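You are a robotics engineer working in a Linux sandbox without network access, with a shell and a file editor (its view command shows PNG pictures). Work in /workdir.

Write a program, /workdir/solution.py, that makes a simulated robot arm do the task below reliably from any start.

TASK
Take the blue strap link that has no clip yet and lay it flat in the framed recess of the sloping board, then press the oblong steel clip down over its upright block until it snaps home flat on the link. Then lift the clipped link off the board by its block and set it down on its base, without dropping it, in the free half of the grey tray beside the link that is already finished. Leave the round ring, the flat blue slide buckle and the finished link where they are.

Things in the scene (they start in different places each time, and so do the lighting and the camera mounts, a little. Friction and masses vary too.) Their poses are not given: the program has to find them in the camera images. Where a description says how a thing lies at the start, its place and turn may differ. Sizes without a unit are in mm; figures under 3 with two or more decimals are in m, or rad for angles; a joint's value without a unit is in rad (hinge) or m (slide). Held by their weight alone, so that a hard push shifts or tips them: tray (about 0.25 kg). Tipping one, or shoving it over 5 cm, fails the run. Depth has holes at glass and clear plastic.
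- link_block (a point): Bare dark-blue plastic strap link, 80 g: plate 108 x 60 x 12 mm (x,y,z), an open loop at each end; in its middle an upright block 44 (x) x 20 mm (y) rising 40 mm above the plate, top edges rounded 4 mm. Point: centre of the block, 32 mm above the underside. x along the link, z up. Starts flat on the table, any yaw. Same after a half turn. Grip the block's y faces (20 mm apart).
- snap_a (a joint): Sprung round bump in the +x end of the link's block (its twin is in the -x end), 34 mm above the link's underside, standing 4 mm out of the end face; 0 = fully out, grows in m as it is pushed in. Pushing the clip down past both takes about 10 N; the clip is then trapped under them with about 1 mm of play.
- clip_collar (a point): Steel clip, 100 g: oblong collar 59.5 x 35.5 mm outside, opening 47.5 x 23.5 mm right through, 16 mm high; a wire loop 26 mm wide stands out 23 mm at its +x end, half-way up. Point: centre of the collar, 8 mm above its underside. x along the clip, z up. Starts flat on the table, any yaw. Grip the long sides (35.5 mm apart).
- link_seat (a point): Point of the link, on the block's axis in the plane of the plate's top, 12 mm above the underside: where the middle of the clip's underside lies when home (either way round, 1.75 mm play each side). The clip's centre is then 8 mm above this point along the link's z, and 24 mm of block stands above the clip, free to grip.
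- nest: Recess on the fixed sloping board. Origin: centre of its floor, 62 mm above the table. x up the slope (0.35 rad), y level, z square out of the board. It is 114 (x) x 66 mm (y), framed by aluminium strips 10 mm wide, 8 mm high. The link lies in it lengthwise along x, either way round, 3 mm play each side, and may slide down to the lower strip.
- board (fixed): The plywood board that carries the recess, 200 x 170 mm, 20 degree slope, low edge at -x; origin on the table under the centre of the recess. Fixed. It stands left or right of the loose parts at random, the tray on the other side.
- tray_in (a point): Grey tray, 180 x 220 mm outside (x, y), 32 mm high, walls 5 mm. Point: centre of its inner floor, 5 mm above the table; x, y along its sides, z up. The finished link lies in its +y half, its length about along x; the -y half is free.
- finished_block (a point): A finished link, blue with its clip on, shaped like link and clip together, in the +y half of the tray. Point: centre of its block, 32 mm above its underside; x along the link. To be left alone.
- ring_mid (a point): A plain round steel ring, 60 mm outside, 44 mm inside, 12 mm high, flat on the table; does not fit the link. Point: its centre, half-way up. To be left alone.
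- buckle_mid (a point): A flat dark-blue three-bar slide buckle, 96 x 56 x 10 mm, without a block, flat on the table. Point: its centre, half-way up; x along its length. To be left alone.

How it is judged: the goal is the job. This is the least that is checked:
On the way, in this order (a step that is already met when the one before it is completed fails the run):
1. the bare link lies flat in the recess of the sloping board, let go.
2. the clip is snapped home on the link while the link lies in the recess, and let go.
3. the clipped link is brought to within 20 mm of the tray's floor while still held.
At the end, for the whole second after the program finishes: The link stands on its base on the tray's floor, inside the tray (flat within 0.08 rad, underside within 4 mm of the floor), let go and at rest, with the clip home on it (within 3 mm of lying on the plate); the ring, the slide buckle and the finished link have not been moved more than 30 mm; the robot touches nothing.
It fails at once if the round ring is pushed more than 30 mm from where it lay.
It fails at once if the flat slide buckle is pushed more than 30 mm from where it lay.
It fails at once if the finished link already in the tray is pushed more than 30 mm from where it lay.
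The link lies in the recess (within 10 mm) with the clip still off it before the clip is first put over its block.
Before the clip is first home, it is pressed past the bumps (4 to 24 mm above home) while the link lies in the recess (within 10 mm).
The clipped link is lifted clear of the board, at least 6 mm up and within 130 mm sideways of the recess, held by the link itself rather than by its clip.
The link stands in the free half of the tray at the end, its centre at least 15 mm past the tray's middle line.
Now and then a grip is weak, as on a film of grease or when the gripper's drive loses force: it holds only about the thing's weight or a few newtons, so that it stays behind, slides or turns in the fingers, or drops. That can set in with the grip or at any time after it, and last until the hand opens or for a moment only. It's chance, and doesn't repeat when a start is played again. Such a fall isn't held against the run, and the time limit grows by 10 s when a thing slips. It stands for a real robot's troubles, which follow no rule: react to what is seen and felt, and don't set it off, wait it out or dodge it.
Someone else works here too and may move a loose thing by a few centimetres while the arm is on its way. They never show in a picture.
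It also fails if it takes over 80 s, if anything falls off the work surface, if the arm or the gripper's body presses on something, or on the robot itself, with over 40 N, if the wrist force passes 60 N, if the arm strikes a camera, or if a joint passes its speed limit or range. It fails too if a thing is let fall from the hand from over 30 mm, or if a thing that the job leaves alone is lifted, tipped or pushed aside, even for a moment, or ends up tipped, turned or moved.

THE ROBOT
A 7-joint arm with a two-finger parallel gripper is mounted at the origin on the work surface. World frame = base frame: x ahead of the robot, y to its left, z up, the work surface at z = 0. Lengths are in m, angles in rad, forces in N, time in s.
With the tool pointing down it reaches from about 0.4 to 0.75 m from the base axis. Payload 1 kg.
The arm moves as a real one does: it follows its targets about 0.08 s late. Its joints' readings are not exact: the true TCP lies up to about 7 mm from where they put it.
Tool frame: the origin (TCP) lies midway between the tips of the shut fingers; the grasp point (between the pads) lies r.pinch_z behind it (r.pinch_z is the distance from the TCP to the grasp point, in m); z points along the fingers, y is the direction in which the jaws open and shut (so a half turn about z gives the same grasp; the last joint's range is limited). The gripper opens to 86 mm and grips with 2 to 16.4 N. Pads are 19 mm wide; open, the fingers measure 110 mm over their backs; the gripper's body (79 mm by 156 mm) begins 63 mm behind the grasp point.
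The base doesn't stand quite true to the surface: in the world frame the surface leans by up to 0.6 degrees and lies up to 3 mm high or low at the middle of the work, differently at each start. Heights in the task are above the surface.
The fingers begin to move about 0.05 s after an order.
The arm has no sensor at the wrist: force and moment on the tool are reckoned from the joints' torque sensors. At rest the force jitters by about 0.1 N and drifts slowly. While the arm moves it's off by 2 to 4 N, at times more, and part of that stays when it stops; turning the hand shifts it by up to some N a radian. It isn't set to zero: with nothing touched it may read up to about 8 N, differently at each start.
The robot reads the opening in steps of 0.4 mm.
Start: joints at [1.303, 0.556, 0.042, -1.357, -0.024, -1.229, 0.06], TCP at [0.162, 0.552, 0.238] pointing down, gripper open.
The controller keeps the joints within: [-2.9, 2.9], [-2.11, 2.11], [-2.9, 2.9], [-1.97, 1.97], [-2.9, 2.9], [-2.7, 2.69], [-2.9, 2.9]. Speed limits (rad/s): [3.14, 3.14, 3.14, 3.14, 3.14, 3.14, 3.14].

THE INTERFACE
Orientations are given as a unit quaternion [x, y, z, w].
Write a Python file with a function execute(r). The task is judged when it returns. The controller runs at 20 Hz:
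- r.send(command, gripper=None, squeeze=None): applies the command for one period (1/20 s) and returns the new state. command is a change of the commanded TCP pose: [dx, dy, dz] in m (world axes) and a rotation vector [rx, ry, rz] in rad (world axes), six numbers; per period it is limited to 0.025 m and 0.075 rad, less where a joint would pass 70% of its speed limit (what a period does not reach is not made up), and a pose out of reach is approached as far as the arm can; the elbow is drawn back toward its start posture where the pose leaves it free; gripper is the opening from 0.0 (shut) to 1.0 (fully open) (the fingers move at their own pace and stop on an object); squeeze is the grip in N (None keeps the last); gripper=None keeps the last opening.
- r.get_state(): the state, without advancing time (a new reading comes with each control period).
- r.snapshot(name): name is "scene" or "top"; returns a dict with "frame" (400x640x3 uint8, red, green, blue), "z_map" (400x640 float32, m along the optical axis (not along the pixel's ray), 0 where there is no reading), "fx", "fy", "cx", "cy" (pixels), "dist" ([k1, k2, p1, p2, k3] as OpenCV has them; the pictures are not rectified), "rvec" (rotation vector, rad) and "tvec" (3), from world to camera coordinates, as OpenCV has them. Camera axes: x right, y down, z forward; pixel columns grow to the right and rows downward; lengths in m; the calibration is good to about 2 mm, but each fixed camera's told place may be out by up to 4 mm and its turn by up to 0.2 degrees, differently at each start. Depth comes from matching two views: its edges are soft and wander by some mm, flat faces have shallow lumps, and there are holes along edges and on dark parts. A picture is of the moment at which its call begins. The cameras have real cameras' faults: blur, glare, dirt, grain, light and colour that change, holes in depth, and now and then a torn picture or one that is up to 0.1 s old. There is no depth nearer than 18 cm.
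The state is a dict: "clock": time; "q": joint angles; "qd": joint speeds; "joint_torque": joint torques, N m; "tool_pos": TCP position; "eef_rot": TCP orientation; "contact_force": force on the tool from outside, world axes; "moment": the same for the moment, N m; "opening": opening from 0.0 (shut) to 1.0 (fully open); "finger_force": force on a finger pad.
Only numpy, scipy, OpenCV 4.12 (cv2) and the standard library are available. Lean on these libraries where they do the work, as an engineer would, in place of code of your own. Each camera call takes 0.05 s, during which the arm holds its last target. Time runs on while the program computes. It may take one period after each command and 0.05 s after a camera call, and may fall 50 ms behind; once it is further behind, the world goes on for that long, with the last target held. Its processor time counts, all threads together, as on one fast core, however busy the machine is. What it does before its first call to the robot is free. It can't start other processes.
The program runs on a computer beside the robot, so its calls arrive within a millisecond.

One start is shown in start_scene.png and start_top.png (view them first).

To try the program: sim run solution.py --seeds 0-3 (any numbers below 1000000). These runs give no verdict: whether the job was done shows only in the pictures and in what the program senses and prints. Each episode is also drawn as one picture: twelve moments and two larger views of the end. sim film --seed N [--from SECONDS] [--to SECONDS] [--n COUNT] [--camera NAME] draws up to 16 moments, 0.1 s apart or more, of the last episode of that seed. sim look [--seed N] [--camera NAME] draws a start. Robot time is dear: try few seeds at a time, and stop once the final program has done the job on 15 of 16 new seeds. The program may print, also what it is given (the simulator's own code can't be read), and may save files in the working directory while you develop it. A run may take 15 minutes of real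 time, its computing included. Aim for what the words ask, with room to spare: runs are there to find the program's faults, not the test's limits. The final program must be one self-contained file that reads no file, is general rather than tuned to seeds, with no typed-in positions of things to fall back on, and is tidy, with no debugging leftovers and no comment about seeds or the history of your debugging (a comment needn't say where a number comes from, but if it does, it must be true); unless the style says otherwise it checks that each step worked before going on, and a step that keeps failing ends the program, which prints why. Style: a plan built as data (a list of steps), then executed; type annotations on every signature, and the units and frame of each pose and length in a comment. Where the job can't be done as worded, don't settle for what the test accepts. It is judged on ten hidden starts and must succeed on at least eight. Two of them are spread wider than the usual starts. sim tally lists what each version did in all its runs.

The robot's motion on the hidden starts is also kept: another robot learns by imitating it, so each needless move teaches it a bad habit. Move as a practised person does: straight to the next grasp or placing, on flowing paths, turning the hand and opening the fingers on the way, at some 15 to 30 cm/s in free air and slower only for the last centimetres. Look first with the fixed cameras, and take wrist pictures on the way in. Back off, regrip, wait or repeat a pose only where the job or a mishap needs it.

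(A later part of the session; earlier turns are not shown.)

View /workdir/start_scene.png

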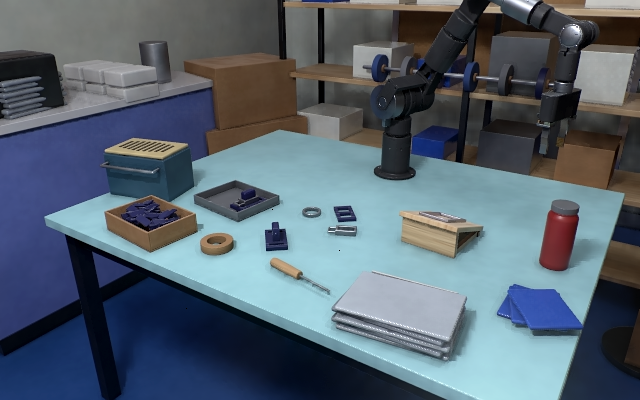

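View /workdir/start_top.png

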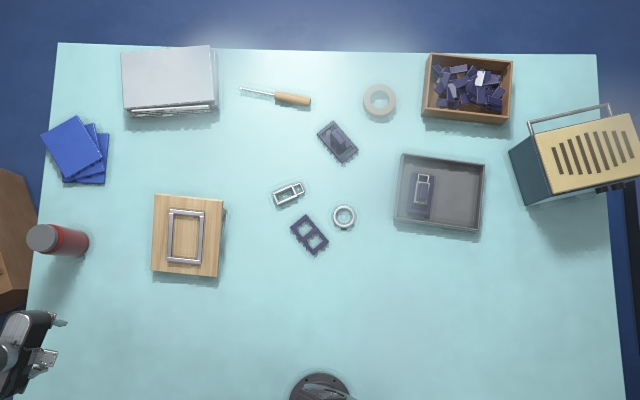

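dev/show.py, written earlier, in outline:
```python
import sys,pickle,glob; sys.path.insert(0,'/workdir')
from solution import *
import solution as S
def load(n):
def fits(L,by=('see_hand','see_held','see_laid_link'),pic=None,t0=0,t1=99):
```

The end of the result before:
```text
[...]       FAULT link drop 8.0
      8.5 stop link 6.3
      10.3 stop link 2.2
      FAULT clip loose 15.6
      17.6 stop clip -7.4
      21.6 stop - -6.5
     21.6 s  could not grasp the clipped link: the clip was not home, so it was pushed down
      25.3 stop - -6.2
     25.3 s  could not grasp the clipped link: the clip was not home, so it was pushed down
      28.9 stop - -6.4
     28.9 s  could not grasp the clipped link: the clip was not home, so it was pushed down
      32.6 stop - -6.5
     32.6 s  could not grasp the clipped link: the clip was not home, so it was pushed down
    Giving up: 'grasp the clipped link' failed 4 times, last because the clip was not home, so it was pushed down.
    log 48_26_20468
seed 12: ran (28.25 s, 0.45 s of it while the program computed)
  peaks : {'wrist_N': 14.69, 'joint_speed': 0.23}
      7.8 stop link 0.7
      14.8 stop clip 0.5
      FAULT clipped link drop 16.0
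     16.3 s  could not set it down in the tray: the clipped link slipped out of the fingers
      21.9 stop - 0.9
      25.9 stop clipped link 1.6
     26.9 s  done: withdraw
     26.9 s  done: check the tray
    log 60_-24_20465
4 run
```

```bash
cd /workdir/dev && python3 show.py 20468 trace 14.8 22 2 | cut -c1-130;  python3 show.py 20468 all 14 16 | cut -c1-200; python3 show.py 20478 all 13 19 | cut -c1-200; cd ..; sim film --seed 8 --from 15 --to 22 --n 8
```

```text
14.97 hand [-2.8  0.6 69.5 -0.5  2.6 -1.1] err [-0.2 -0.3  1.8] F [-2.6  5.8 -1.3] gap 35.5 ff 16.4
15.07 hand [-1.9  1.4 68.2  1.  -0.1 -0.8] err [1.4 0.3 3.5] F [-1.8  4.8 -0.9] gap 35.5 ff 16.4
15.17 hand [-2.5  2.  64.8  1.2  0.8 -0.2] err [0.9 0.9 3.2] F [-1.3  5.2  1.1] gap 35.5 ff 16.4
15.27 hand [-2.2  2.2 61.8  1.3  0.1 -0. ] err [1.2 1.  2.2] F [-0.8  6.7  0.4] gap 35.5 ff 16.4
15.37 hand [-2.3  1.9 59.9  0.8  0.6 -0.3] err [1.1 0.7 2.6] F [-2.4  5.9  0.1] gap 35.5 ff 16.4
15.47 hand [-1.8  2.3 57.6  1.6 -0.8 -0.1] err [1.6 1.1 3.1] F [-1.4  5.9 -0.1] gap 35.5 ff 16.4
15.57 hand [-2.1  2.2 54.5  1.4 -0.1 -0.2] err [1.4 1.  3.1] F [-1.6  6.1 -0.3] gap 35.5 ff 16.4
15.67 hand [-1.6  2.2 51.7  1.5 -1.4  0. ] err [1.9 1.  3.2] F [-2.1  5.9  0.4] gap 37.0 ff 0.0
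15.77 hand [-2.2  1.6 48.7  0.8 -0.2 -0.4] err [1.2 0.5 3.2] F [-1.1  5.6  0.4] gap 37.3 ff 0.0
15.87 hand [-3.   1.5 45.3  0.5  1.1 -0.3] err [0.4 0.3 3.3] F [-0.   5.9  1.5] gap 37.3 ff 0.0
15.97 hand [-3.4  1.3 41.7  0.2  1.8 -0.4] err [0.1 0.1 3.2] F [-1.1  6.2  0.1] gap 37.3 ff 0.0
16.07 hand [-3.6  1.2 38.1 -0.   2.2 -0.4] err [-0.1  0.   3.1] F [-0.9  5.2  0.2] gap 37.3 ff 0.0
16.17 hand [-3.9  1.1 34.5 -0.2  2.6 -0.4] err [-0.3 -0.1  3. ] F [-1.7  5.   0.8] gap 37.3 ff 0.0
16.27 hand [-4.1  1.  31.  -0.4  2.9 -0.4] err [-0.6 -0.2  3. ] F [-1.9  4.8  1.4] gap 37.3 ff 0.0
16.37 hand [-4.3  0.9 27.4 -0.6  3.4 -0.4] err [-0.8 -0.3  2.9] F [-2.1  6.2  1.3] gap 37.3 ff 0.0
16.47 hand [-4.6  0.7 23.9 -0.8  3.8 -0.4] err [-1.1 -0.4  2.9] F [-2.1  6.3  1.5] gap 37.3 ff 0.0
16.57 hand [-5.   0.5 20.4 -1.1  4.4 -0.6] err [-1.5 -0.7  1.9] F [-0.9  6.3  1. ] gap 37.3 ff 0.0
16.67 hand [-5.5  0.1 18.3 -1.7  5.4 -0.8] err [-1.9 -1.   1.2] F [-0.9  6.2  0.5] gap 37.3 ff 0.0
16.77 hand [-5.2  0.3 17.2 -1.2  4.5 -0.6] err [-1.7 -0.8  1.4] F [-1.1  6.9  0.9] gap 37.3 ff 0.0
16.87 hand [-5.4  0.3 16.  -1.2  5.  -0.5] err [-1.9 -0.8  1.5] F [-1.5  6.1  2.9] gap 37.3 ff 0.9
16.97 hand [-4.8  0.8 15.2 -0.3  3.8 -0.8] err [-1.3 -0.3  2. ] F [-1.8  6.3  1. ] gap 37.3 ff 0.1
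17.07 hand [-4.1  1.  13.4 -0.3  2.7 -0.2] err [-0.5 -0.2  1.5] F [-1.3  6.1  1.3] gap 37.3 ff 0.0
17.17 hand [-3.8  1.1 12.1 -0.2  2.4 -0.2] err [-0.3 -0.1  1.5] F [-1.3  6.4  1.4] gap 37.3 ff 0.0
17.27 hand [-3.6  1.2 10.8 -0.   2.1 -0.2] err [-0.1  0.   1.5] F [-1.5  6.4  0.8] gap 37.3 ff 0.0
17.37 hand [-3.5  1.2  9.6  0.1  2.  -0.2] err [0.  0.1 1.6] F [-1.3  6.   0.5] gap 37.3 ff 0.0
17.47 hand [-3.5  1.3  8.3  0.2  1.9 -0.1] err [0.1 0.1 1.6] F [-1.6  6.4  0.7] gap 37.3 ff 0.0
17.57 hand [-3.5  1.3  7.1  0.1  2.  -0.2] err [ 0.1  0.1 -1.6] F [-1.3  6.4  0.8] gap 37.3 ff 0.0
17.67 hand [-3.4  1.5  7.4  0.4  1.8  0. ] err [ 0.2  0.3 -1.2] F [-2.   6.5  1.3] gap 41.6 ff 0.0
17.77 hand [-4.2  1.5  7.2  0.4  4.2 -0.9] err [-0.7  0.4 -2.8] F [-2.1  7.1  0.2] gap 48.8 ff 0.0
17.87 hand [-5.7  1.7  8.8 -0.3  8.3 -0.8] err [-2.4  0.7 -8.7] F [-1.7  5.4 -0.3] gap 49.9 ff 0.0
17.97 hand [-2.5  2.2 19.4  1.3  1.4 -0.6] err [ 0.7  1.4 -6.5] F [-1.   5.4  0.7] gap 49.9 ff 0.0
18.07 hand [-0.3  2.9 28.9  3.6 -4.1 -0.2] err [ 2.7  2.2 -1.7] F [-1.4  6.9 -0.4] gap 49.9 ff 0.0
18.17 hand [-1.4  2.4 32.7  2.9 -2.8  0.2] err [1.6 1.7 0.2] F [-1.2  6.3  0.8] gap 49.9 ff 0.0
18.27 hand [-2.4  1.7 33.7  1.6 -1.1  0.2] err [0.6 1.  0.7] F [-0.8  5.8 -0.5] gap 49.9 ff 0.0
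18.37 hand [-2.8  1.2 33.7  0.6 -0.2  0.1] err [0.2 0.5 0.7] F [-0.3  6.1 -0.7] gap 38.8 ff 0.0
18.47 hand [-3.   1.  33.7  0.3  0.   0.1] err [0.  0.3 0.7] F [-0.5  6.2 -0.8] gap 21.2 ff 0.0
18.57 hand [-3.1  0.8 33.7  0.   0.3 -0.1] err [-0.1  0.1  0.7] F [-0.4  6.1 -0.9] gap 4.7 ff 0.0
18.67 hand [-3.1  0.7 33.7 -0.1  0.3  0. ] err [-0.1  0.   0.7] F [-0.3  6.2 -0.8] gap 0.7 ff 0.0
18.77 hand [-3.2  0.7 33.7 -0.2  0.3 -0. ] err [-0.2 -0.   0.7] F [-0.5  6.2 -0.9] gap 0.4 ff 0.0
18.87 hand [-3.2  0.6 33.7 -0.2  0.4 -0. ] err [-0.2 -0.   0.7] F [-0.6  6.4 -0.8] gap 4.3 ff 0.0
18.97 hand [-3.2  0.6 33.7 -0.3  0.4  0.1] err [-0.2 -0.1 -0.7] F [-0.2  6.4 -0.8] gap 20.5 ff 0.0
19.07 hand [-3.9 -0.3 36.2 -1.9  2.6 -1.2] err [-0.9 -1.  -5.8] F [-1.5  6.1 -1.3] gap 38.4 ff 0.0
19.17 hand [-3.6 -0.3 46.1 -1.6  1.8 -1.1] err [-0.6 -1.  -6. ] F [-1.6  5.7  0.3] gap 48.5 ff 0.0
19.27 hand [-2.1  0.9 56.3  1.4 -2.6 -0.3] err [ 0.9  0.3 -1.8] F [-1.2  6.5  1.1] gap 49.9 ff 0.0
19.37 hand [-2.9  0.8 60.9  1.  -0.9 -0.2] err [0.1 0.1 0.1] F [-1.3  6.1  1.1] gap 49.9 ff 0.0
19.47 hand [-3.3  0.8 62.3  0.3  0.1  0.1] err [-0.3  0.1  0.3] F [-1.2  6.1  1. ] gap 49.9 ff 0.0
19.57 hand [-3.3  0.6 62.5  0.   0.3 -0.1] err [-0.3 -0.1  3.1] F [-1.1  6.5  0.4] gap 45.9 ff 0.0
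19.67 hand [-2.5  0.1 62.3 -0.  -2.1 -1.2] err [ 0.5 -0.5  4.3] F [-2.1  6.7  1.2] gap 30.9 ff 0.0
19.77 hand [-1.1 -1.1 61.9 -0.9 -4.8 -1.9] err [ 1.9 -1.8  3.9] F [-1.8  6.1  1.1] gap 25.8 ff 0.0
19.87 hand [-2.4  0.5 60.3  0.  -2.   1. ] err [ 0.6 -0.2  2.3] F [-2.4  6.5  0.7] gap 25.1 ff 0.0
19.97 hand [-3.   0.4 59.2 -0.4 -0.3  0.5] err [-0.1 -0.3  1.2] F [-2.6  6.2  1.2] gap 25.1 ff 0.0
20.07 hand [-3.   0.4 58.2 -0.3 -0.4  0.3] err [ 0.  -0.2  2.5] F [-2.9  6.6  1.5] gap 25.1 ff 0.0
20.17 hand [-3.2  0.5 54.9 -0.4  0.3  0.1] err [-0.2 -0.2  2.7] F [-2.3  5.8  1.1] gap 25.1 ff 0.0
20.27 hand [-3.5  0.3 50.9 -0.9  1.2 -0.1] err [-0.5 -0.4  2.1] F [-0.9  5.5  0.6] gap 25.1 ff 0.0
20.37 hand [-3.6  0.2 47.2 -1.   1.5 -0.2] err [-0.6 -0.4  2. ] F [-1.9  5.1  1.3] gap 25.1 ff 0.0
20.47 hand [-3.6  0.2 43.7 -1.   1.4 -0.3] err [-0.6 -0.5  2. ] F [-1.9  4.7  0.6] gap 25.1 ff 0.0
20.57 hand [-3.8  0.2 40.2 -0.9  1.7 -0.3] err [-0.8 -0.4  2. ] F [-1.8  5.2  1.2] gap 25.1 ff 0.0
20.67 hand [-3.9  0.2 36.7 -1.   1.8 -0.2] err [-0.9 -0.5  1.9] F [-2.7  6.5  0.9] gap 25.1 ff 0.0
20.77 hand [-4.1  0.1 33.2 -1.1  2.1 -0.3] err [-1.1 -0.6  1.9] F [-2.1  6.   0.7] gap 25.1 ff 0.0
20.87 hand [-4.5 -0.1 30.1 -1.7  3.1 -0.4] err [-1.5 -0.8  0.2] F [-1.5  6.3  1.3] gap 25.1 ff 0.0
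20.97 hand [-4.2  0.  29.  -1.2  2.  -0.2] err [-1.2 -0.7  0.5] F [-1.3  6.5  2. ] gap 25.1 ff 0.0
21.07 hand [-3.9  0.3 27.9 -0.8  1.7 -0.2] err [-0.9 -0.4  0.6] F [-1.9  6.   2.3] gap 25.1 ff 0.0
21.17 hand [-3.3  0.6 26.7 -0.2  0.6  0. ] err [-0.3 -0.   0.7] F [-1.9  5.2  1.5] gap 25.1 ff 0.0
21.27 hand [-3.2  0.7 25.4 -0.1  0.5  0. ] err [-0.2  0.1  0.7] F [-2.1  4.8  0.8] gap 25.1 ff 0.0
21.37 hand [-3.   0.8 24.1 -0.   0.2  0. ] err [-0.   0.1  0.7] F [-1.8  5.5  1.2] gap 25.1 ff 0.0
21.47 hand [-3.   0.8 22.8  0.1  0.2  0.1] err [0.  0.1 0.7] F [-1.7  5.8  0.6] gap 25.1 ff 0.0
21.57 hand [-2.9  0.8 21.5  0.   0.1  0. ] err [0.1 0.1 0.7] F [-1.7  5.5  0. ] gap 25.1 ff 0.0
21.67 hand [-3.2  0.6 20.9 -0.3  0.8 -0.1] err [-0.2 -0.1 -2.6] F [-2.3  5.6  0.6] gap 25.1 ff 0.0
21.77 hand [-4.2  1.2 21.4 -0.2  3.8  0.8] err [-1.2  0.5 -7.5] F [-1.2  6.3  0.2] gap 35.5 ff 0.0
21.87 hand [-4.4  2.2 26.6  1.   4.3  0.2] err [-1.4  1.6 -5.6] F [-3.   5.5  1.6] gap 39.5 ff 0.0
21.97 hand [-2.9  1.1 31.3  0.5  1.  -0.9] err [ 0.1  0.4 -1.7] F [-2.5  3.9  1.5] gap 39.8 ff 0.0
14.92 see_hand HAND ['s', 't'] sup 0.60 d [ 0.7 -1.1  3.2  0.   0.   0. ] at [458.8 262.5 130.3] nest off [ 1.6 -4.   6.3]
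14.92 see_held CLIP ['s', 't'] sup 0.36 d [ 1.  -0.5 -0.2  0.  -2.7 -0.1] at [461.1 262.4 127.8] nest [-1.9 -0.5 67.1 -1.6 -1.5 -1.8]
14.92 see_held CLIP ['s', 't'] sup 0.38 d [ 0.6  0.   0.9 -0.  -2.   0.1] at [459.6 261.1 127.5] nest [-3.6 -1.5 67.3 -1.6 -0.9 -1.6]
15.76 find_again CLIP ['t', 's'] sup 0.23 d [ -1.3   0.3  -0.7  -6.8 -30.2  21.8] at [ 464.1 -366.7   88.6] nest off [ 6.2 -2.8  5.4]
15.76 settle CLIP ['t', 's'] sup 0.55 d [-0.3 -0.1 -0.  -0.   0.   6.8] at [466.3  74.8   4. ] nest off [ 6.2 -2.8  5.4]
15.76 find_again CLIP ['t', 's'] sup 0.56 d [ -0.3  -1.8   1.4 -93.8  12.9  10.7] at [464.8  73.8   5.4] nest off [ 6.2 -2.8  5.4]
15.76 settle CLIP ['t', 's'] sup 0.00 d [ 0.6 -0.6 -0.  -0.  -0.  -5.4] at [597.8 127.3   5.3] nest off [ 6.2 -2.8  5.4]
15.76 find_again CLIP ['t', 's'] sup 0.00 d [ 0.2 -0.4  0.6 -0.7 -5.7 -6.2] at [597.5 127.5   5.8] nest off [ 6.2 -2.8  5.4]
15.76 settle CLIP ['t', 's'] sup 0.11 d [  0.2  -1.7   0.    0.    0.  -22.5] at [433.1  28.8   3.5] nest off [ 6.2 -2.8  5.4]
15.76 find_again CLIP ['t', 's'] sup 0.10 d [-0.4  0.1 -0.7  2.4  3.4 -7.1] at [432.7  28.8   2.8] nest off [ 6.2 -2.8  5.4]
17.74 see_hand HAND ['s', 't'] sup 0.66 d [ 0.7  1.4  0.8  0.  -0.  -0. ] at [466.   74.1  25.7] nest off [ 6.7 -2.3  5.7]
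17.74 follow CLIP ['s', 't'] sup 0.48 d [-0.2 -0.2  0.   0.  -0.   1.6] at [466.   74.9   4. ] nest off [ 6.3 -3.1  5.1]
17.74 settle CLIP ['s', 't'] sup 0.48 d [-0.3 -0.4  0.   0.  -0.  12.4] at [465.9  74.7   4. ] nest off [ 6.3 -3.1  5.1]
17.74 settle LINK ['s', 't'] sup 0.58 d [ 0.2  1.   0.  -0.  -0.  -0.9] at [ 464.4 -367.2   60.9] nest off [ 6.3 -3.1  5.1]
17.74 see_laid_link LINK ['s', 't'] sup 0.62 d [ -0.7  -1.   -1.  -11.2  13.4  -3.3] at [ 464.5 -367.6   59.8] nest [ -5.1  -1.   -1.  -11.2  13.4  -3.3]
picture: /workdir/pics/part_6_8.png
```

View /workdir/pics/part_6_8.png

```bash
cd /workdir/dev && python3 show.py 20468 trace 7.8 11 2 | cut -c1-130;  python3 show.py 20468 all 7 14 | cut -c1-200
```

View /workdir/pics/fit.png

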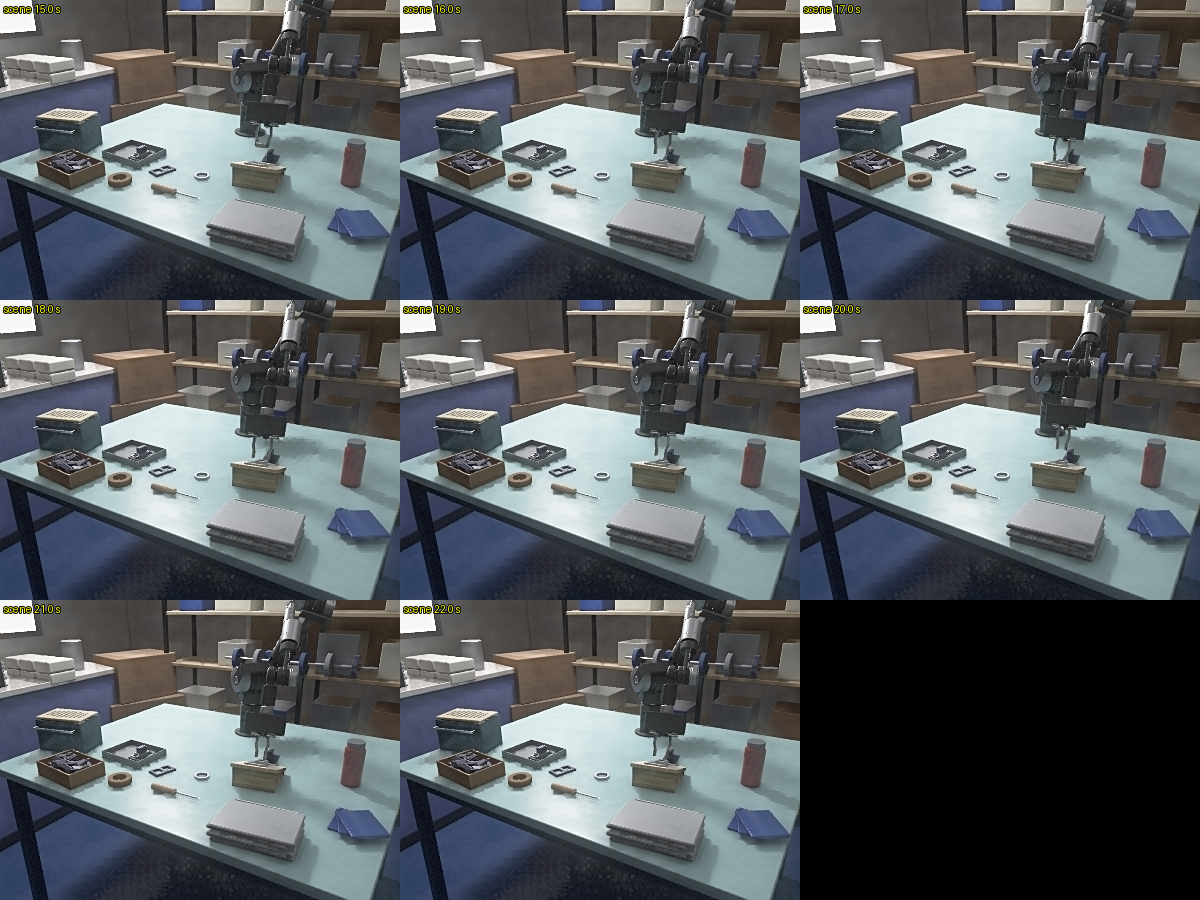

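```text
7.82 hand [ 7.   1.1 54.   2.2 -4.3 -3.4] err [2.1 0.9 3.4] F [-0.9  5.4  0.9] gap 20.1 ff 16.3
7.92 hand [ 5.8  0.3 50.6  1.2 -1.7 -3. ] err [0.9 0.1 3. ] F [-1.4  5.3  0.2] gap 20.1 ff 16.3
8.02 hand [ 5.3  0.7 47.4  1.5 -1.  -1.7] err [0.4 0.5 2.7] F [-1.5  5.5  0.8] gap 20.1 ff 16.3
8.12 hand [ 5.7  0.3 44.5  0.9 -2.1 -1.3] err [0.8 0.1 2.9] F [-2.1  4.5  2.1] gap 22.3 ff 0.0
8.22 hand [ 5.8  0.3 41.7  1.  -2.2 -0.8] err [0.9 0.1 3. ] F [-1.9  4.9  1.3] gap 23.7 ff 0.0
8.32 hand [ 5.1  0.3 38.5  0.8 -1.1 -0.1] err [0.3 0.1 2.8] F [-1.9  5.5  0.9] gap 24.0 ff 0.0
8.42 hand [ 5.2  0.4 36.9  1.5 -0.6  0.6] err [0.4 0.2 3.5] F [-3.   6.  13.8] gap 20.1 ff 16.4
8.52 hand [ 5.2  0.4 36.9  0.4 -0.2  1.2] err [ 0.4  0.2 -2. ] F [-3.2  5.9 15.7] gap 20.1 ff 16.4
8.62 hand [ 4.7  0.3 37.2 -1.4  0.4  0.5] err [-0.1  0.1 -8.3] F [ 1.4  5.5 -0.8] gap 20.1 ff 16.3
8.72 hand [ 4.5  0.4 43.7 -1.4  1.4  0.9] err [-0.4  0.2 -6.6] F [ 0.8  6.1 -0.7] gap 20.1 ff 16.4
8.82 hand [ 1.7 -0.4 49.2 -1.6  7.4  0.7] err [-3.1 -0.6 -3.2] F [-2.   6.6 -0.4] gap 20.1 ff 16.4
8.92 hand [ 3.4  0.1 51.9 -0.2  2.8  0.4] err [-1.5 -0.1 -0.7] F [-1.1  7.6 -0.6] gap 20.1 ff 16.4
9.12 hand [ 3.4  0.4 53.1  0.2  2.  -0.3] err [0.6 0.1 1. ] F [-0.5  6.1 -0.8] gap 20.1 ff 16.4
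9.22 hand [ 1.6 -1.4 53.1 -1.9  0.5 -2.5] err [ 2.4 -1.8  1.2] F [-1.2  5.3 -0.3] gap 20.1 ff 16.4
9.32 hand [-1.8 -1.8 53.3 -2.6 -0.1 -2.2] err [ 1.5 -2.1  1.7] F [-1.7  6.5 -0.3] gap 20.1 ff 16.4
9.42 hand [-3.  -2.3 53.4 -3.1 -1.1 -2.3] err [ 0.4 -2.6  2. ] F [-2.   6.6 -0.1] gap 20.1 ff 16.4
9.52 hand [-2.8 -1.2 53.  -1.6 -2.1 -1.6] err [ 0.6 -1.5  1.8] F [-2.6  7.  -0.5] gap 20.1 ff 16.4
9.62 hand [-3.3  0.7 52.5  0.8 -1.9  0.2] err [0.2 0.4 3.6] F [-2.   6.8 -1.2] gap 20.1 ff 16.4
9.72 hand [-2.6  2.6 51.4  4.4 -4.3  1.1] err [0.8 2.3 5. ] F [-1.8  6.2  0.1] gap 20.1 ff 16.4
9.82 hand [-1.8  2.2 49.5  4.9 -5.6  0.4] err [1.6 1.9 6.1] F [-1.7  5.8  1.2] gap 20.1 ff 16.4
9.92 hand [-2.9  1.2 45.6  2.8 -2.3 -0.7] err [0.5 0.9 3.8] F [-1.5  6.  -0.4] gap 20.1 ff 16.4
10.02 hand [-2.5  0.8 44.   2.  -2.8 -1. ] err [0.9 0.5 3.6] F [-1.9  6.4  3.3] gap 20.1 ff 16.4
10.12 hand [-2.1  0.4 42.   1.1 -3.4 -1.4] err [1.3 0.  3.1] F [-2.2  6.6  3.9] gap 20.1 ff 16.4
10.22 hand [-2.5  0.1 40.7  0.7 -1.8 -1.1] err [ 0.9 -0.2  3.3] F [-2.8  6.  11.9] gap 20.1 ff 16.4
10.32 hand [-2.5  0.1 40.6  0.6 -1.9 -0.9] err [ 0.9 -0.2 -1. ] F [-2.2  5.1 12. ] gap 20.1 ff 16.4
10.42 hand [-5.4  0.9 39.2  0.2  4.3 -1. ] err [-2.   0.5 -2.4] F [-2.5  5.9  0.5] gap 31.2 ff 0.0
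10.52 hand [-3.3 -3.  41.1 -1.6  3.  -2.6] err [-1.  -0.7 -5.6] F [-0.2  5.4  0.5] gap 48.8 ff 0.0
10.62 hand [-5.4 -3.2 47.3 -3.   7.6 -1.8] err [ -3.   -0.9 -11.3] F [-0.6  6.1  0.1] gap 58.5 ff 0.0
10.72 hand [-4.2 -3.7 63.4 -2.8  4.5 -2. ] err [ -1.7  -0.7 -11.5] F [-1.8  4.5 -0.5] gap 59.9 ff 0.0
10.82 hand [-2.6 -3.  80.6  2.5  0.1  0.4] err [ 0.9  6.4 -5. ] F [-1.2  6.3  0.7] gap 59.9 ff 0.0
10.92 hand [ -3.3 -10.6  89.6   3.4   2.3  -2.8] err [ 2.  12.1  1.3] F [-1.   5.9  1.3] gap 59.9 ff 0.0
7.57 see_hand HAND ['s', 't'] sup 0.58 d [ 0.2 -1.4  2.5  0.   0.   0. ] at [469.  267.5 122.4] nest off [ 2.7 -6.6  7.7]
7.57 see_held LINK ['s', 't'] sup 0.59 d [-0.3 -0.2  2.1  0.  -5.9 -0.1] at [473.5 268.   91.4] nest [-1.9  3.1 28.4  1.8 -7.3 -1.9]
7.57 see_held LINK ['s', 't'] sup 0.68 d [ 1.9 -0.3 -1.4 -0.  39.6 -0.1] at [473.9 267.9  91. ] nest [ -1.7   2.9  27.9   1.8 -41.8  -1.9]
9.02 see_hand HAND ['s', 't'] sup 0.61 d [-0.  -1.3  2.8  0.   0.  -0. ] at [470.6 264.7 115.9] nest off [ 1.8 -4.   6.1]
9.02 see_held LINK ['s', 't'] sup 0.43 d [-2.4 -0.1 -3.2 -0.   5.9  0.8] at [473.2 264.9  80.9] nest [-6.2  0.1 18.8 -0.1  8.8  0.9]
9.02 see_held LINK ['s', 't'] sup 0.54 d [ 2.   1.2  0.8  0.  11.2  0.3] at [485.  266.8  80.2] nest [  4.8  -0.1  14.1  -0.1 -65.9   0.4]
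11.37 follow CLIP ['t'] sup 0.66 d [ 0.  -0.1 -0.  -0.   0.   1.9] at [479.4   5.2   4.3] nest off [ 2.6 -6.4  7.6]
11.37 settle CLIP ['t'] sup 0.66 d [ 0.1 -0.1  0.  -0.   0.   4.1] at [479.3   5.2   4.3] nest off [ 2.6 -6.4  7.6]
11.92 follow CLIP ['s'] sup 0.58 d [ 0.3  0.7  0.  -0.   0.   0.6] at [479.    4.4   4.3] nest off [ 2.6 -6.4  7.6]
11.92 settle CLIP ['s'] sup 0.58 d [ 0.9  1.2  0.  -0.   0.  -1. ] at [478.4   4.    4.3] nest off [ 2.6 -6.4  7.6]
12.62 see_hand HAND ['s', 't'] sup 0.65 d [-0.5 -0.9  2.  -0.  -0.   0. ] at [480.5   6.8   8.7] nest off [ 2.6 -6.4  7.6]
12.62 follow CLIP ['s', 't'] sup 0.62 d [-0.   0.7 -0.  -0.   0.   1.1] at [479.4   4.4   4.3] nest off [ 3.4 -5.6  6.3]
12.62 settle CLIP ['s', 't'] sup 0.62 d [ 0.1  1.2  0.  -0.   0.  -0.7] at [479.2   3.9   4.3] nest off [ 3.4 -5.6  6.3]
12.62 settle LINK ['s', 't'] sup 0.24 d [-0.1  1.5  0.   0.  -0.   5.5] at [483.3 268.1  64.8] nest off [ 3.4 -5.6  6.3]
12.62 see_laid_link LINK ['s', 't'] sup 0.27 d [ 1.5  0.6  1.1 -2.5 27.4 27.3] at [483.  267.1  67.2] nest [-1.4  0.6  2.4 -2.5 27.4 27.3]
```

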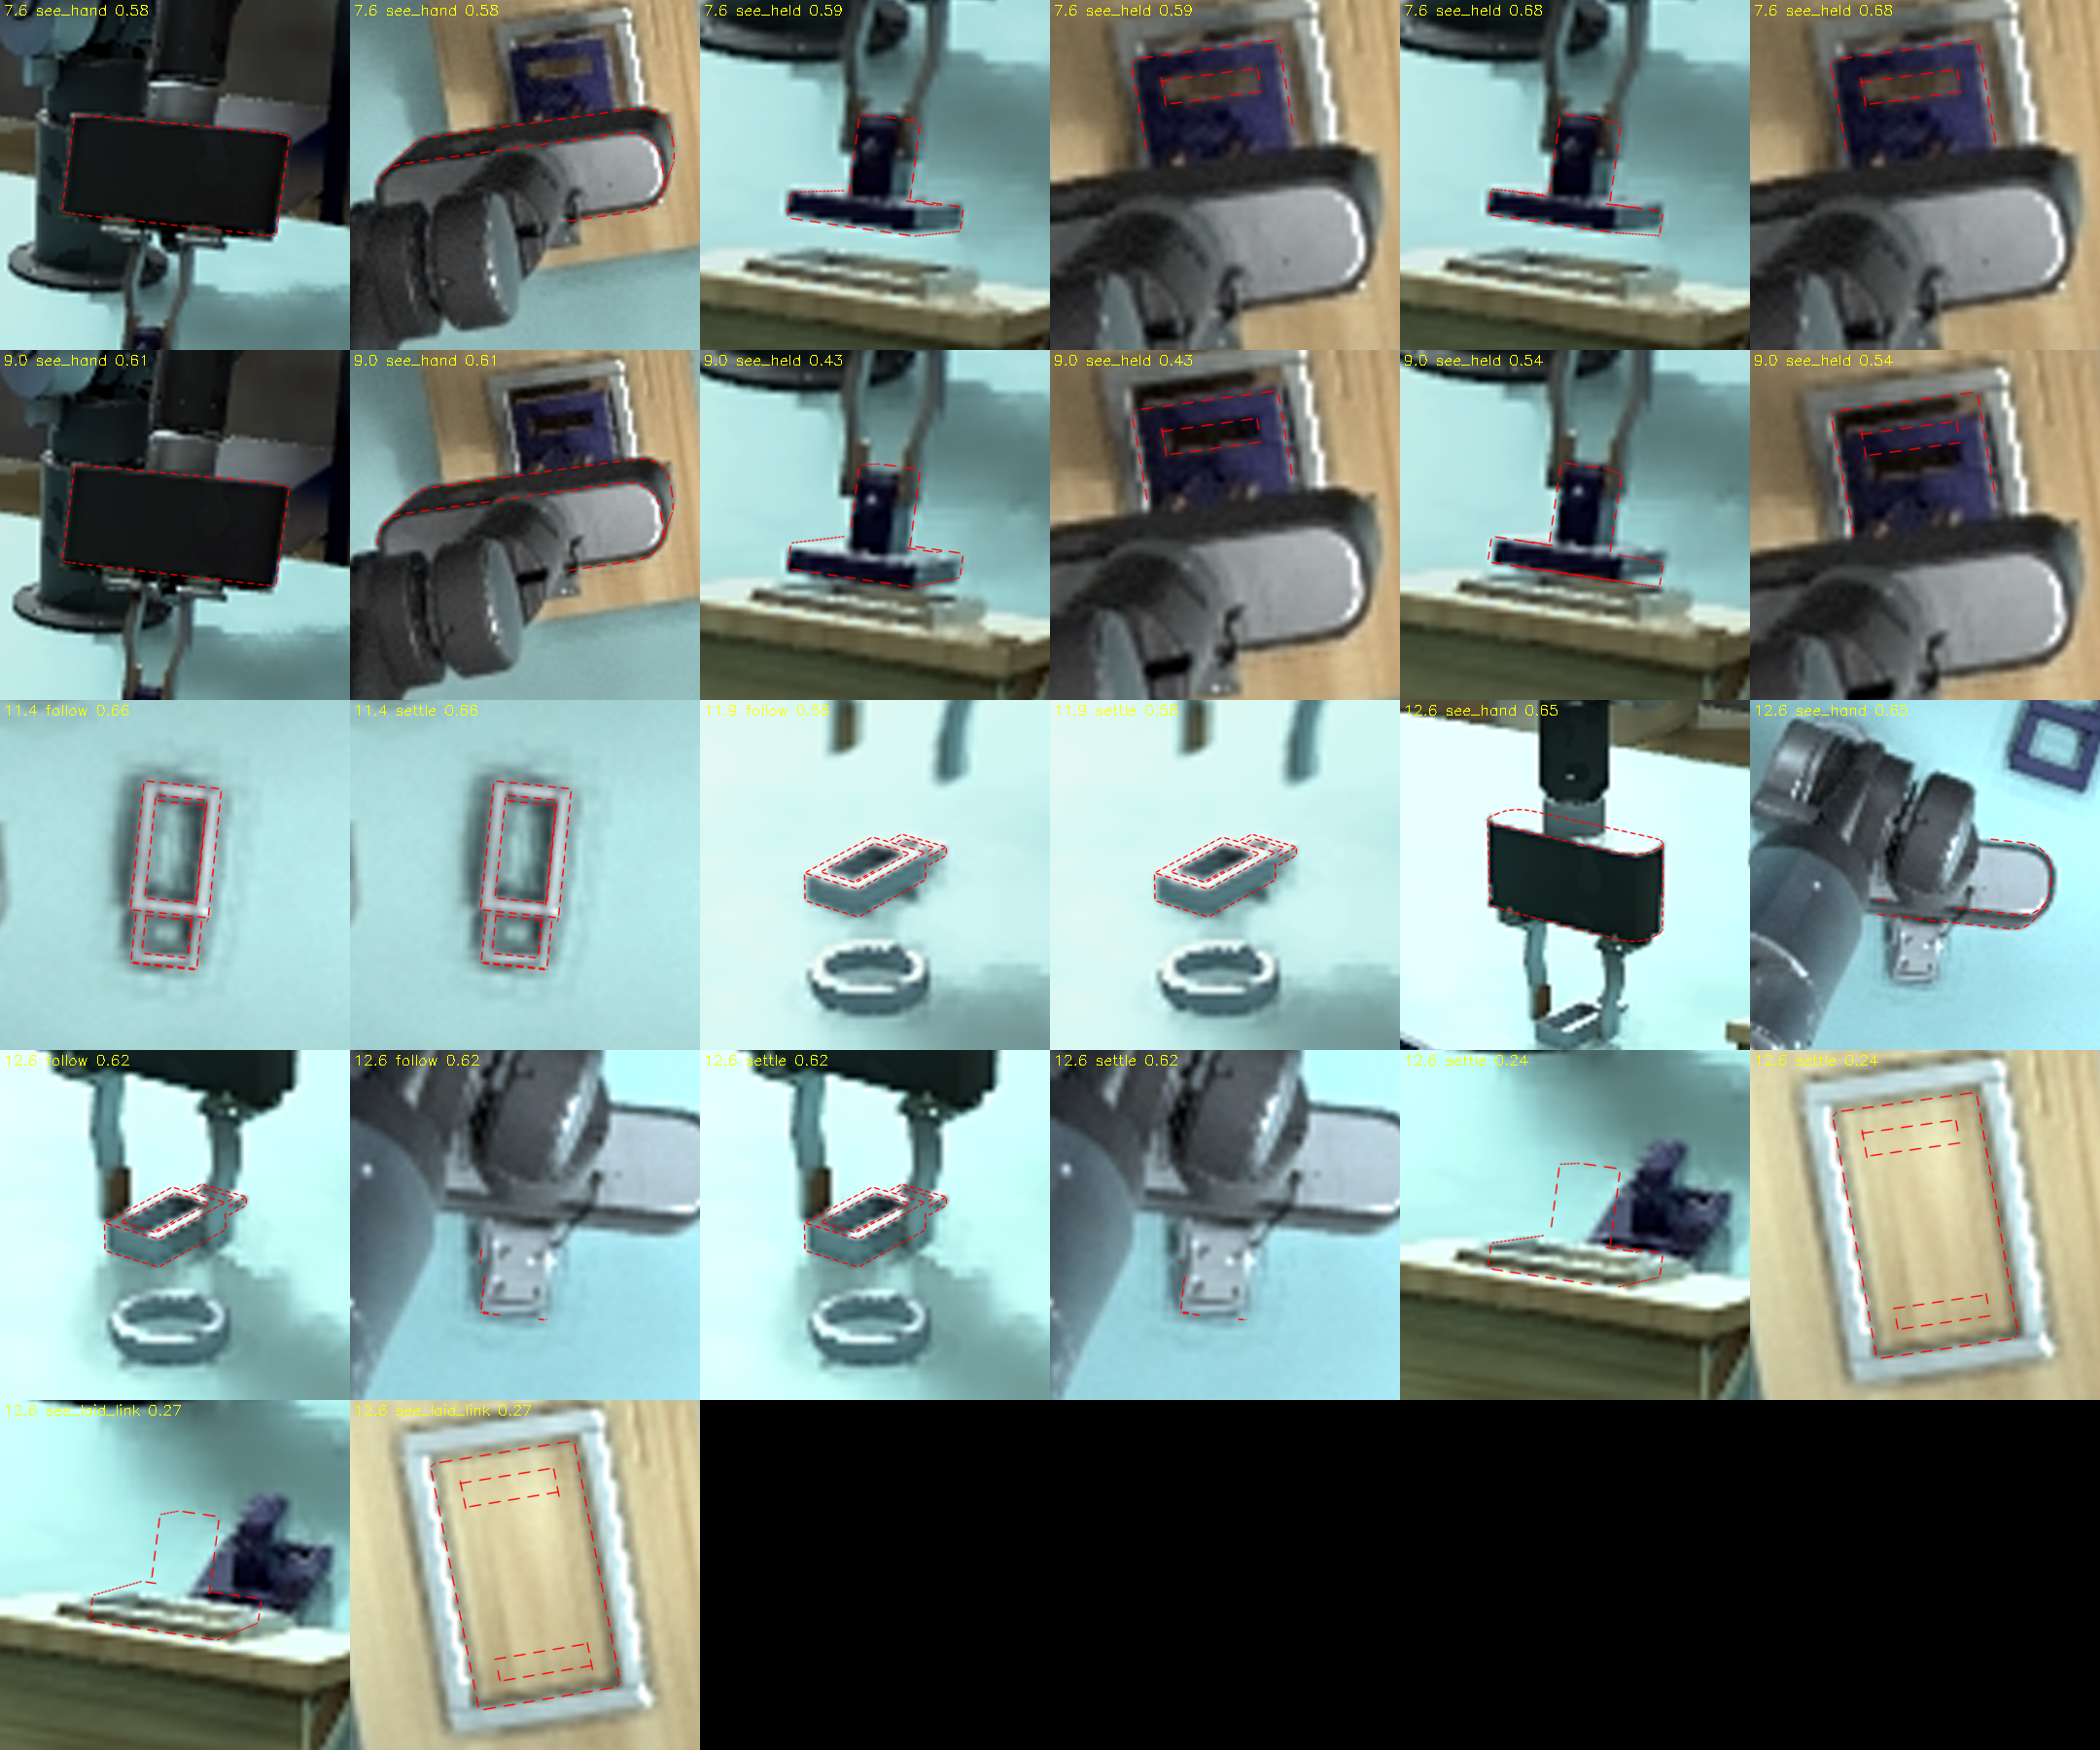

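```bash
cd /workdir/dev && python3 show.py 20465 all 16 22 | cut -c1-200; python3 - <<'E'
from show import *
for fn in sorted(glob.glob('/workdir/data/r_*.pkl'),key=lambda f:f[-9:])[-24:]:
    L=load(fn.split('r_')[1][:-4]); fs=[k for k,f in enumerate(L['fits']) if f['by']=='see_laid_link']
    if not fs: continue
    f=L['fits'][fs[0]]; o=[]
    for i,c in f['views']+[(3,f['views'][0][1]),(0,I)]:
        P=apply(inverse(L['nest']),cloud(View(L['shots'][i]['shot'],c)))*1000
        o.append(int(((abs(P[:,0])<45)&(abs(P[:,1])<28)&(abs(P[:,2]-52)<14)).sum()))
    print(fn[-18:],'flat %.2f askew %.2f'%(L['fits'][fs[0]-1]['support'],f['support']),o)
E
```

```text
18.51 settle CLIPPED_LINK ['t', 's'] sup 0.57 d [  1.   -0.4  -0.    0.    0.  -46.5] at [ 410.1 -209.7    1.3] nest off [3.  1.9 2.3]
18.51 find_again CLIPPED_LINK ['t', 's'] sup 0.59 d [-0.1  0.2  0.4 15.9 -4.8  1.4] at [ 410.  -209.5    1.7] nest off [3.  1.9 2.3]
18.51 settle CLIPPED_LINK ['t', 's'] sup 0.17 d [ -1.3  -2.5   0.    0.    0.  -20.2] at [594.6  68.7   2.9] nest off [3.  1.9 2.3]
18.51 find_again CLIPPED_LINK ['t', 's'] sup 0.18 d [ -0.5   0.2   0.6  -5.2   1.2 -12.4] at [594.1  68.7   3.4] nest off [3.  1.9 2.3]
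18.51 settle CLIPPED_LINK ['t', 's'] sup 0.22 d [-1.7 -1.4  0.   0.  -0.  16.3] at [ 386.8 -203.7    1.1] nest off [3.  1.9 2.3]
18.51 find_again CLIPPED_LINK ['t', 's'] sup 0.26 d [   1.3   -0.5   -2.9   35.7 -119.1   20.9] at [ 387.5 -202.4   -1.9] nest off [3.  1.9 2.3]
20.75 see_hand HAND ['s', 't'] sup 0.64 d [-0.3  2.2  1.1  0.  -0.  -0. ] at [ 411.3 -207.2   58.6] nest off [-0.4 -1.3  1.4]
20.75 follow CLIPPED_LINK ['s', 't'] sup 0.75 d [-0.5 -0.1  0.   0.   0.   2. ] at [ 409.6 -209.8    1.3] nest off [1.2 0.6 1.1]
20.75 settle CLIPPED_LINK ['s', 't'] sup 0.79 d [-1.7 -0.8 -0.   0.   0.  15.2] at [ 408.3 -210.3    1.3] nest off [1.2 0.6 1.1]
/r_48_26_19128.pkl flat 0.53 askew 0.59 [26, 145, 0, 0]
r_46_-36_19154.pkl flat 0.57 askew 0.60 [31, 162, 0, 0]
r_37_-29_19157.pkl flat 0.71 askew 0.72 [12, 155, 0, 0]
/r_60_36_19179.pkl flat 0.43 askew 0.46 [61, 162, 0, 0]
r_60_-24_19410.pkl flat 0.49 askew 0.54 [43, 122, 0, 0]
/r_60_36_19417.pkl flat 0.47 askew 0.50 [64, 179, 0, 0]
r_41_-39_19428.pkl flat 0.40 askew 0.49 [16, 143, 0, 0]
r_36_-33_19451.pkl flat 0.67 askew 0.70 [18, 140, 0, 0]
/r_51_28_19497.pkl flat 0.53 askew 0.59 [52, 122, 0, 0]
r_57_-35_19514.pkl flat 0.58 askew 0.60 [28, 141, 0, 0]
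/r_61_29_19517.pkl flat 0.51 askew 0.55 [69, 150, 0, 0]
r_58_-31_19531.pkl flat 0.54 askew 0.56 [39, 144, 0, 0]
r_56_-38_20118.pkl flat 0.66 askew 0.70 [30, 139, 0, 0]
r_58_-38_20119.pkl flat 0.69 askew 0.74 [40, 148, 0, 0]
/r_42_27_20123.pkl flat 0.70 askew 0.72 [37, 0, 0, 0]
/r_49_21_20130.pkl flat 0.64 askew 0.70 [55, 2, 0, 0]
/r_42_24_20228.pkl flat 0.60 askew 0.69 [28, 5, 0, 0]
/r_56_21_20230.pkl flat 0.46 askew 0.56 [56, 119, 0, 0]
r_50_-34_20230.pkl flat 0.72 askew 0.78 [23, 161, 0, 0]
/r_43_39_20250.pkl flat 0.60 askew 0.62 [42, 145, 0, 0]
/r_60_36_20456.pkl flat 0.47 askew 0.50 [75, 159, 0, 0]
r_60_-24_20465.pkl flat 0.49 askew 0.53 [50, 130, 0, 0]
/r_48_26_20468.pkl flat 0.24 askew 0.27 [0, 0, 0, 0]
r_46_-36_20478.pkl flat 0.59 askew 0.62 [41, 143, 0, 0]
```

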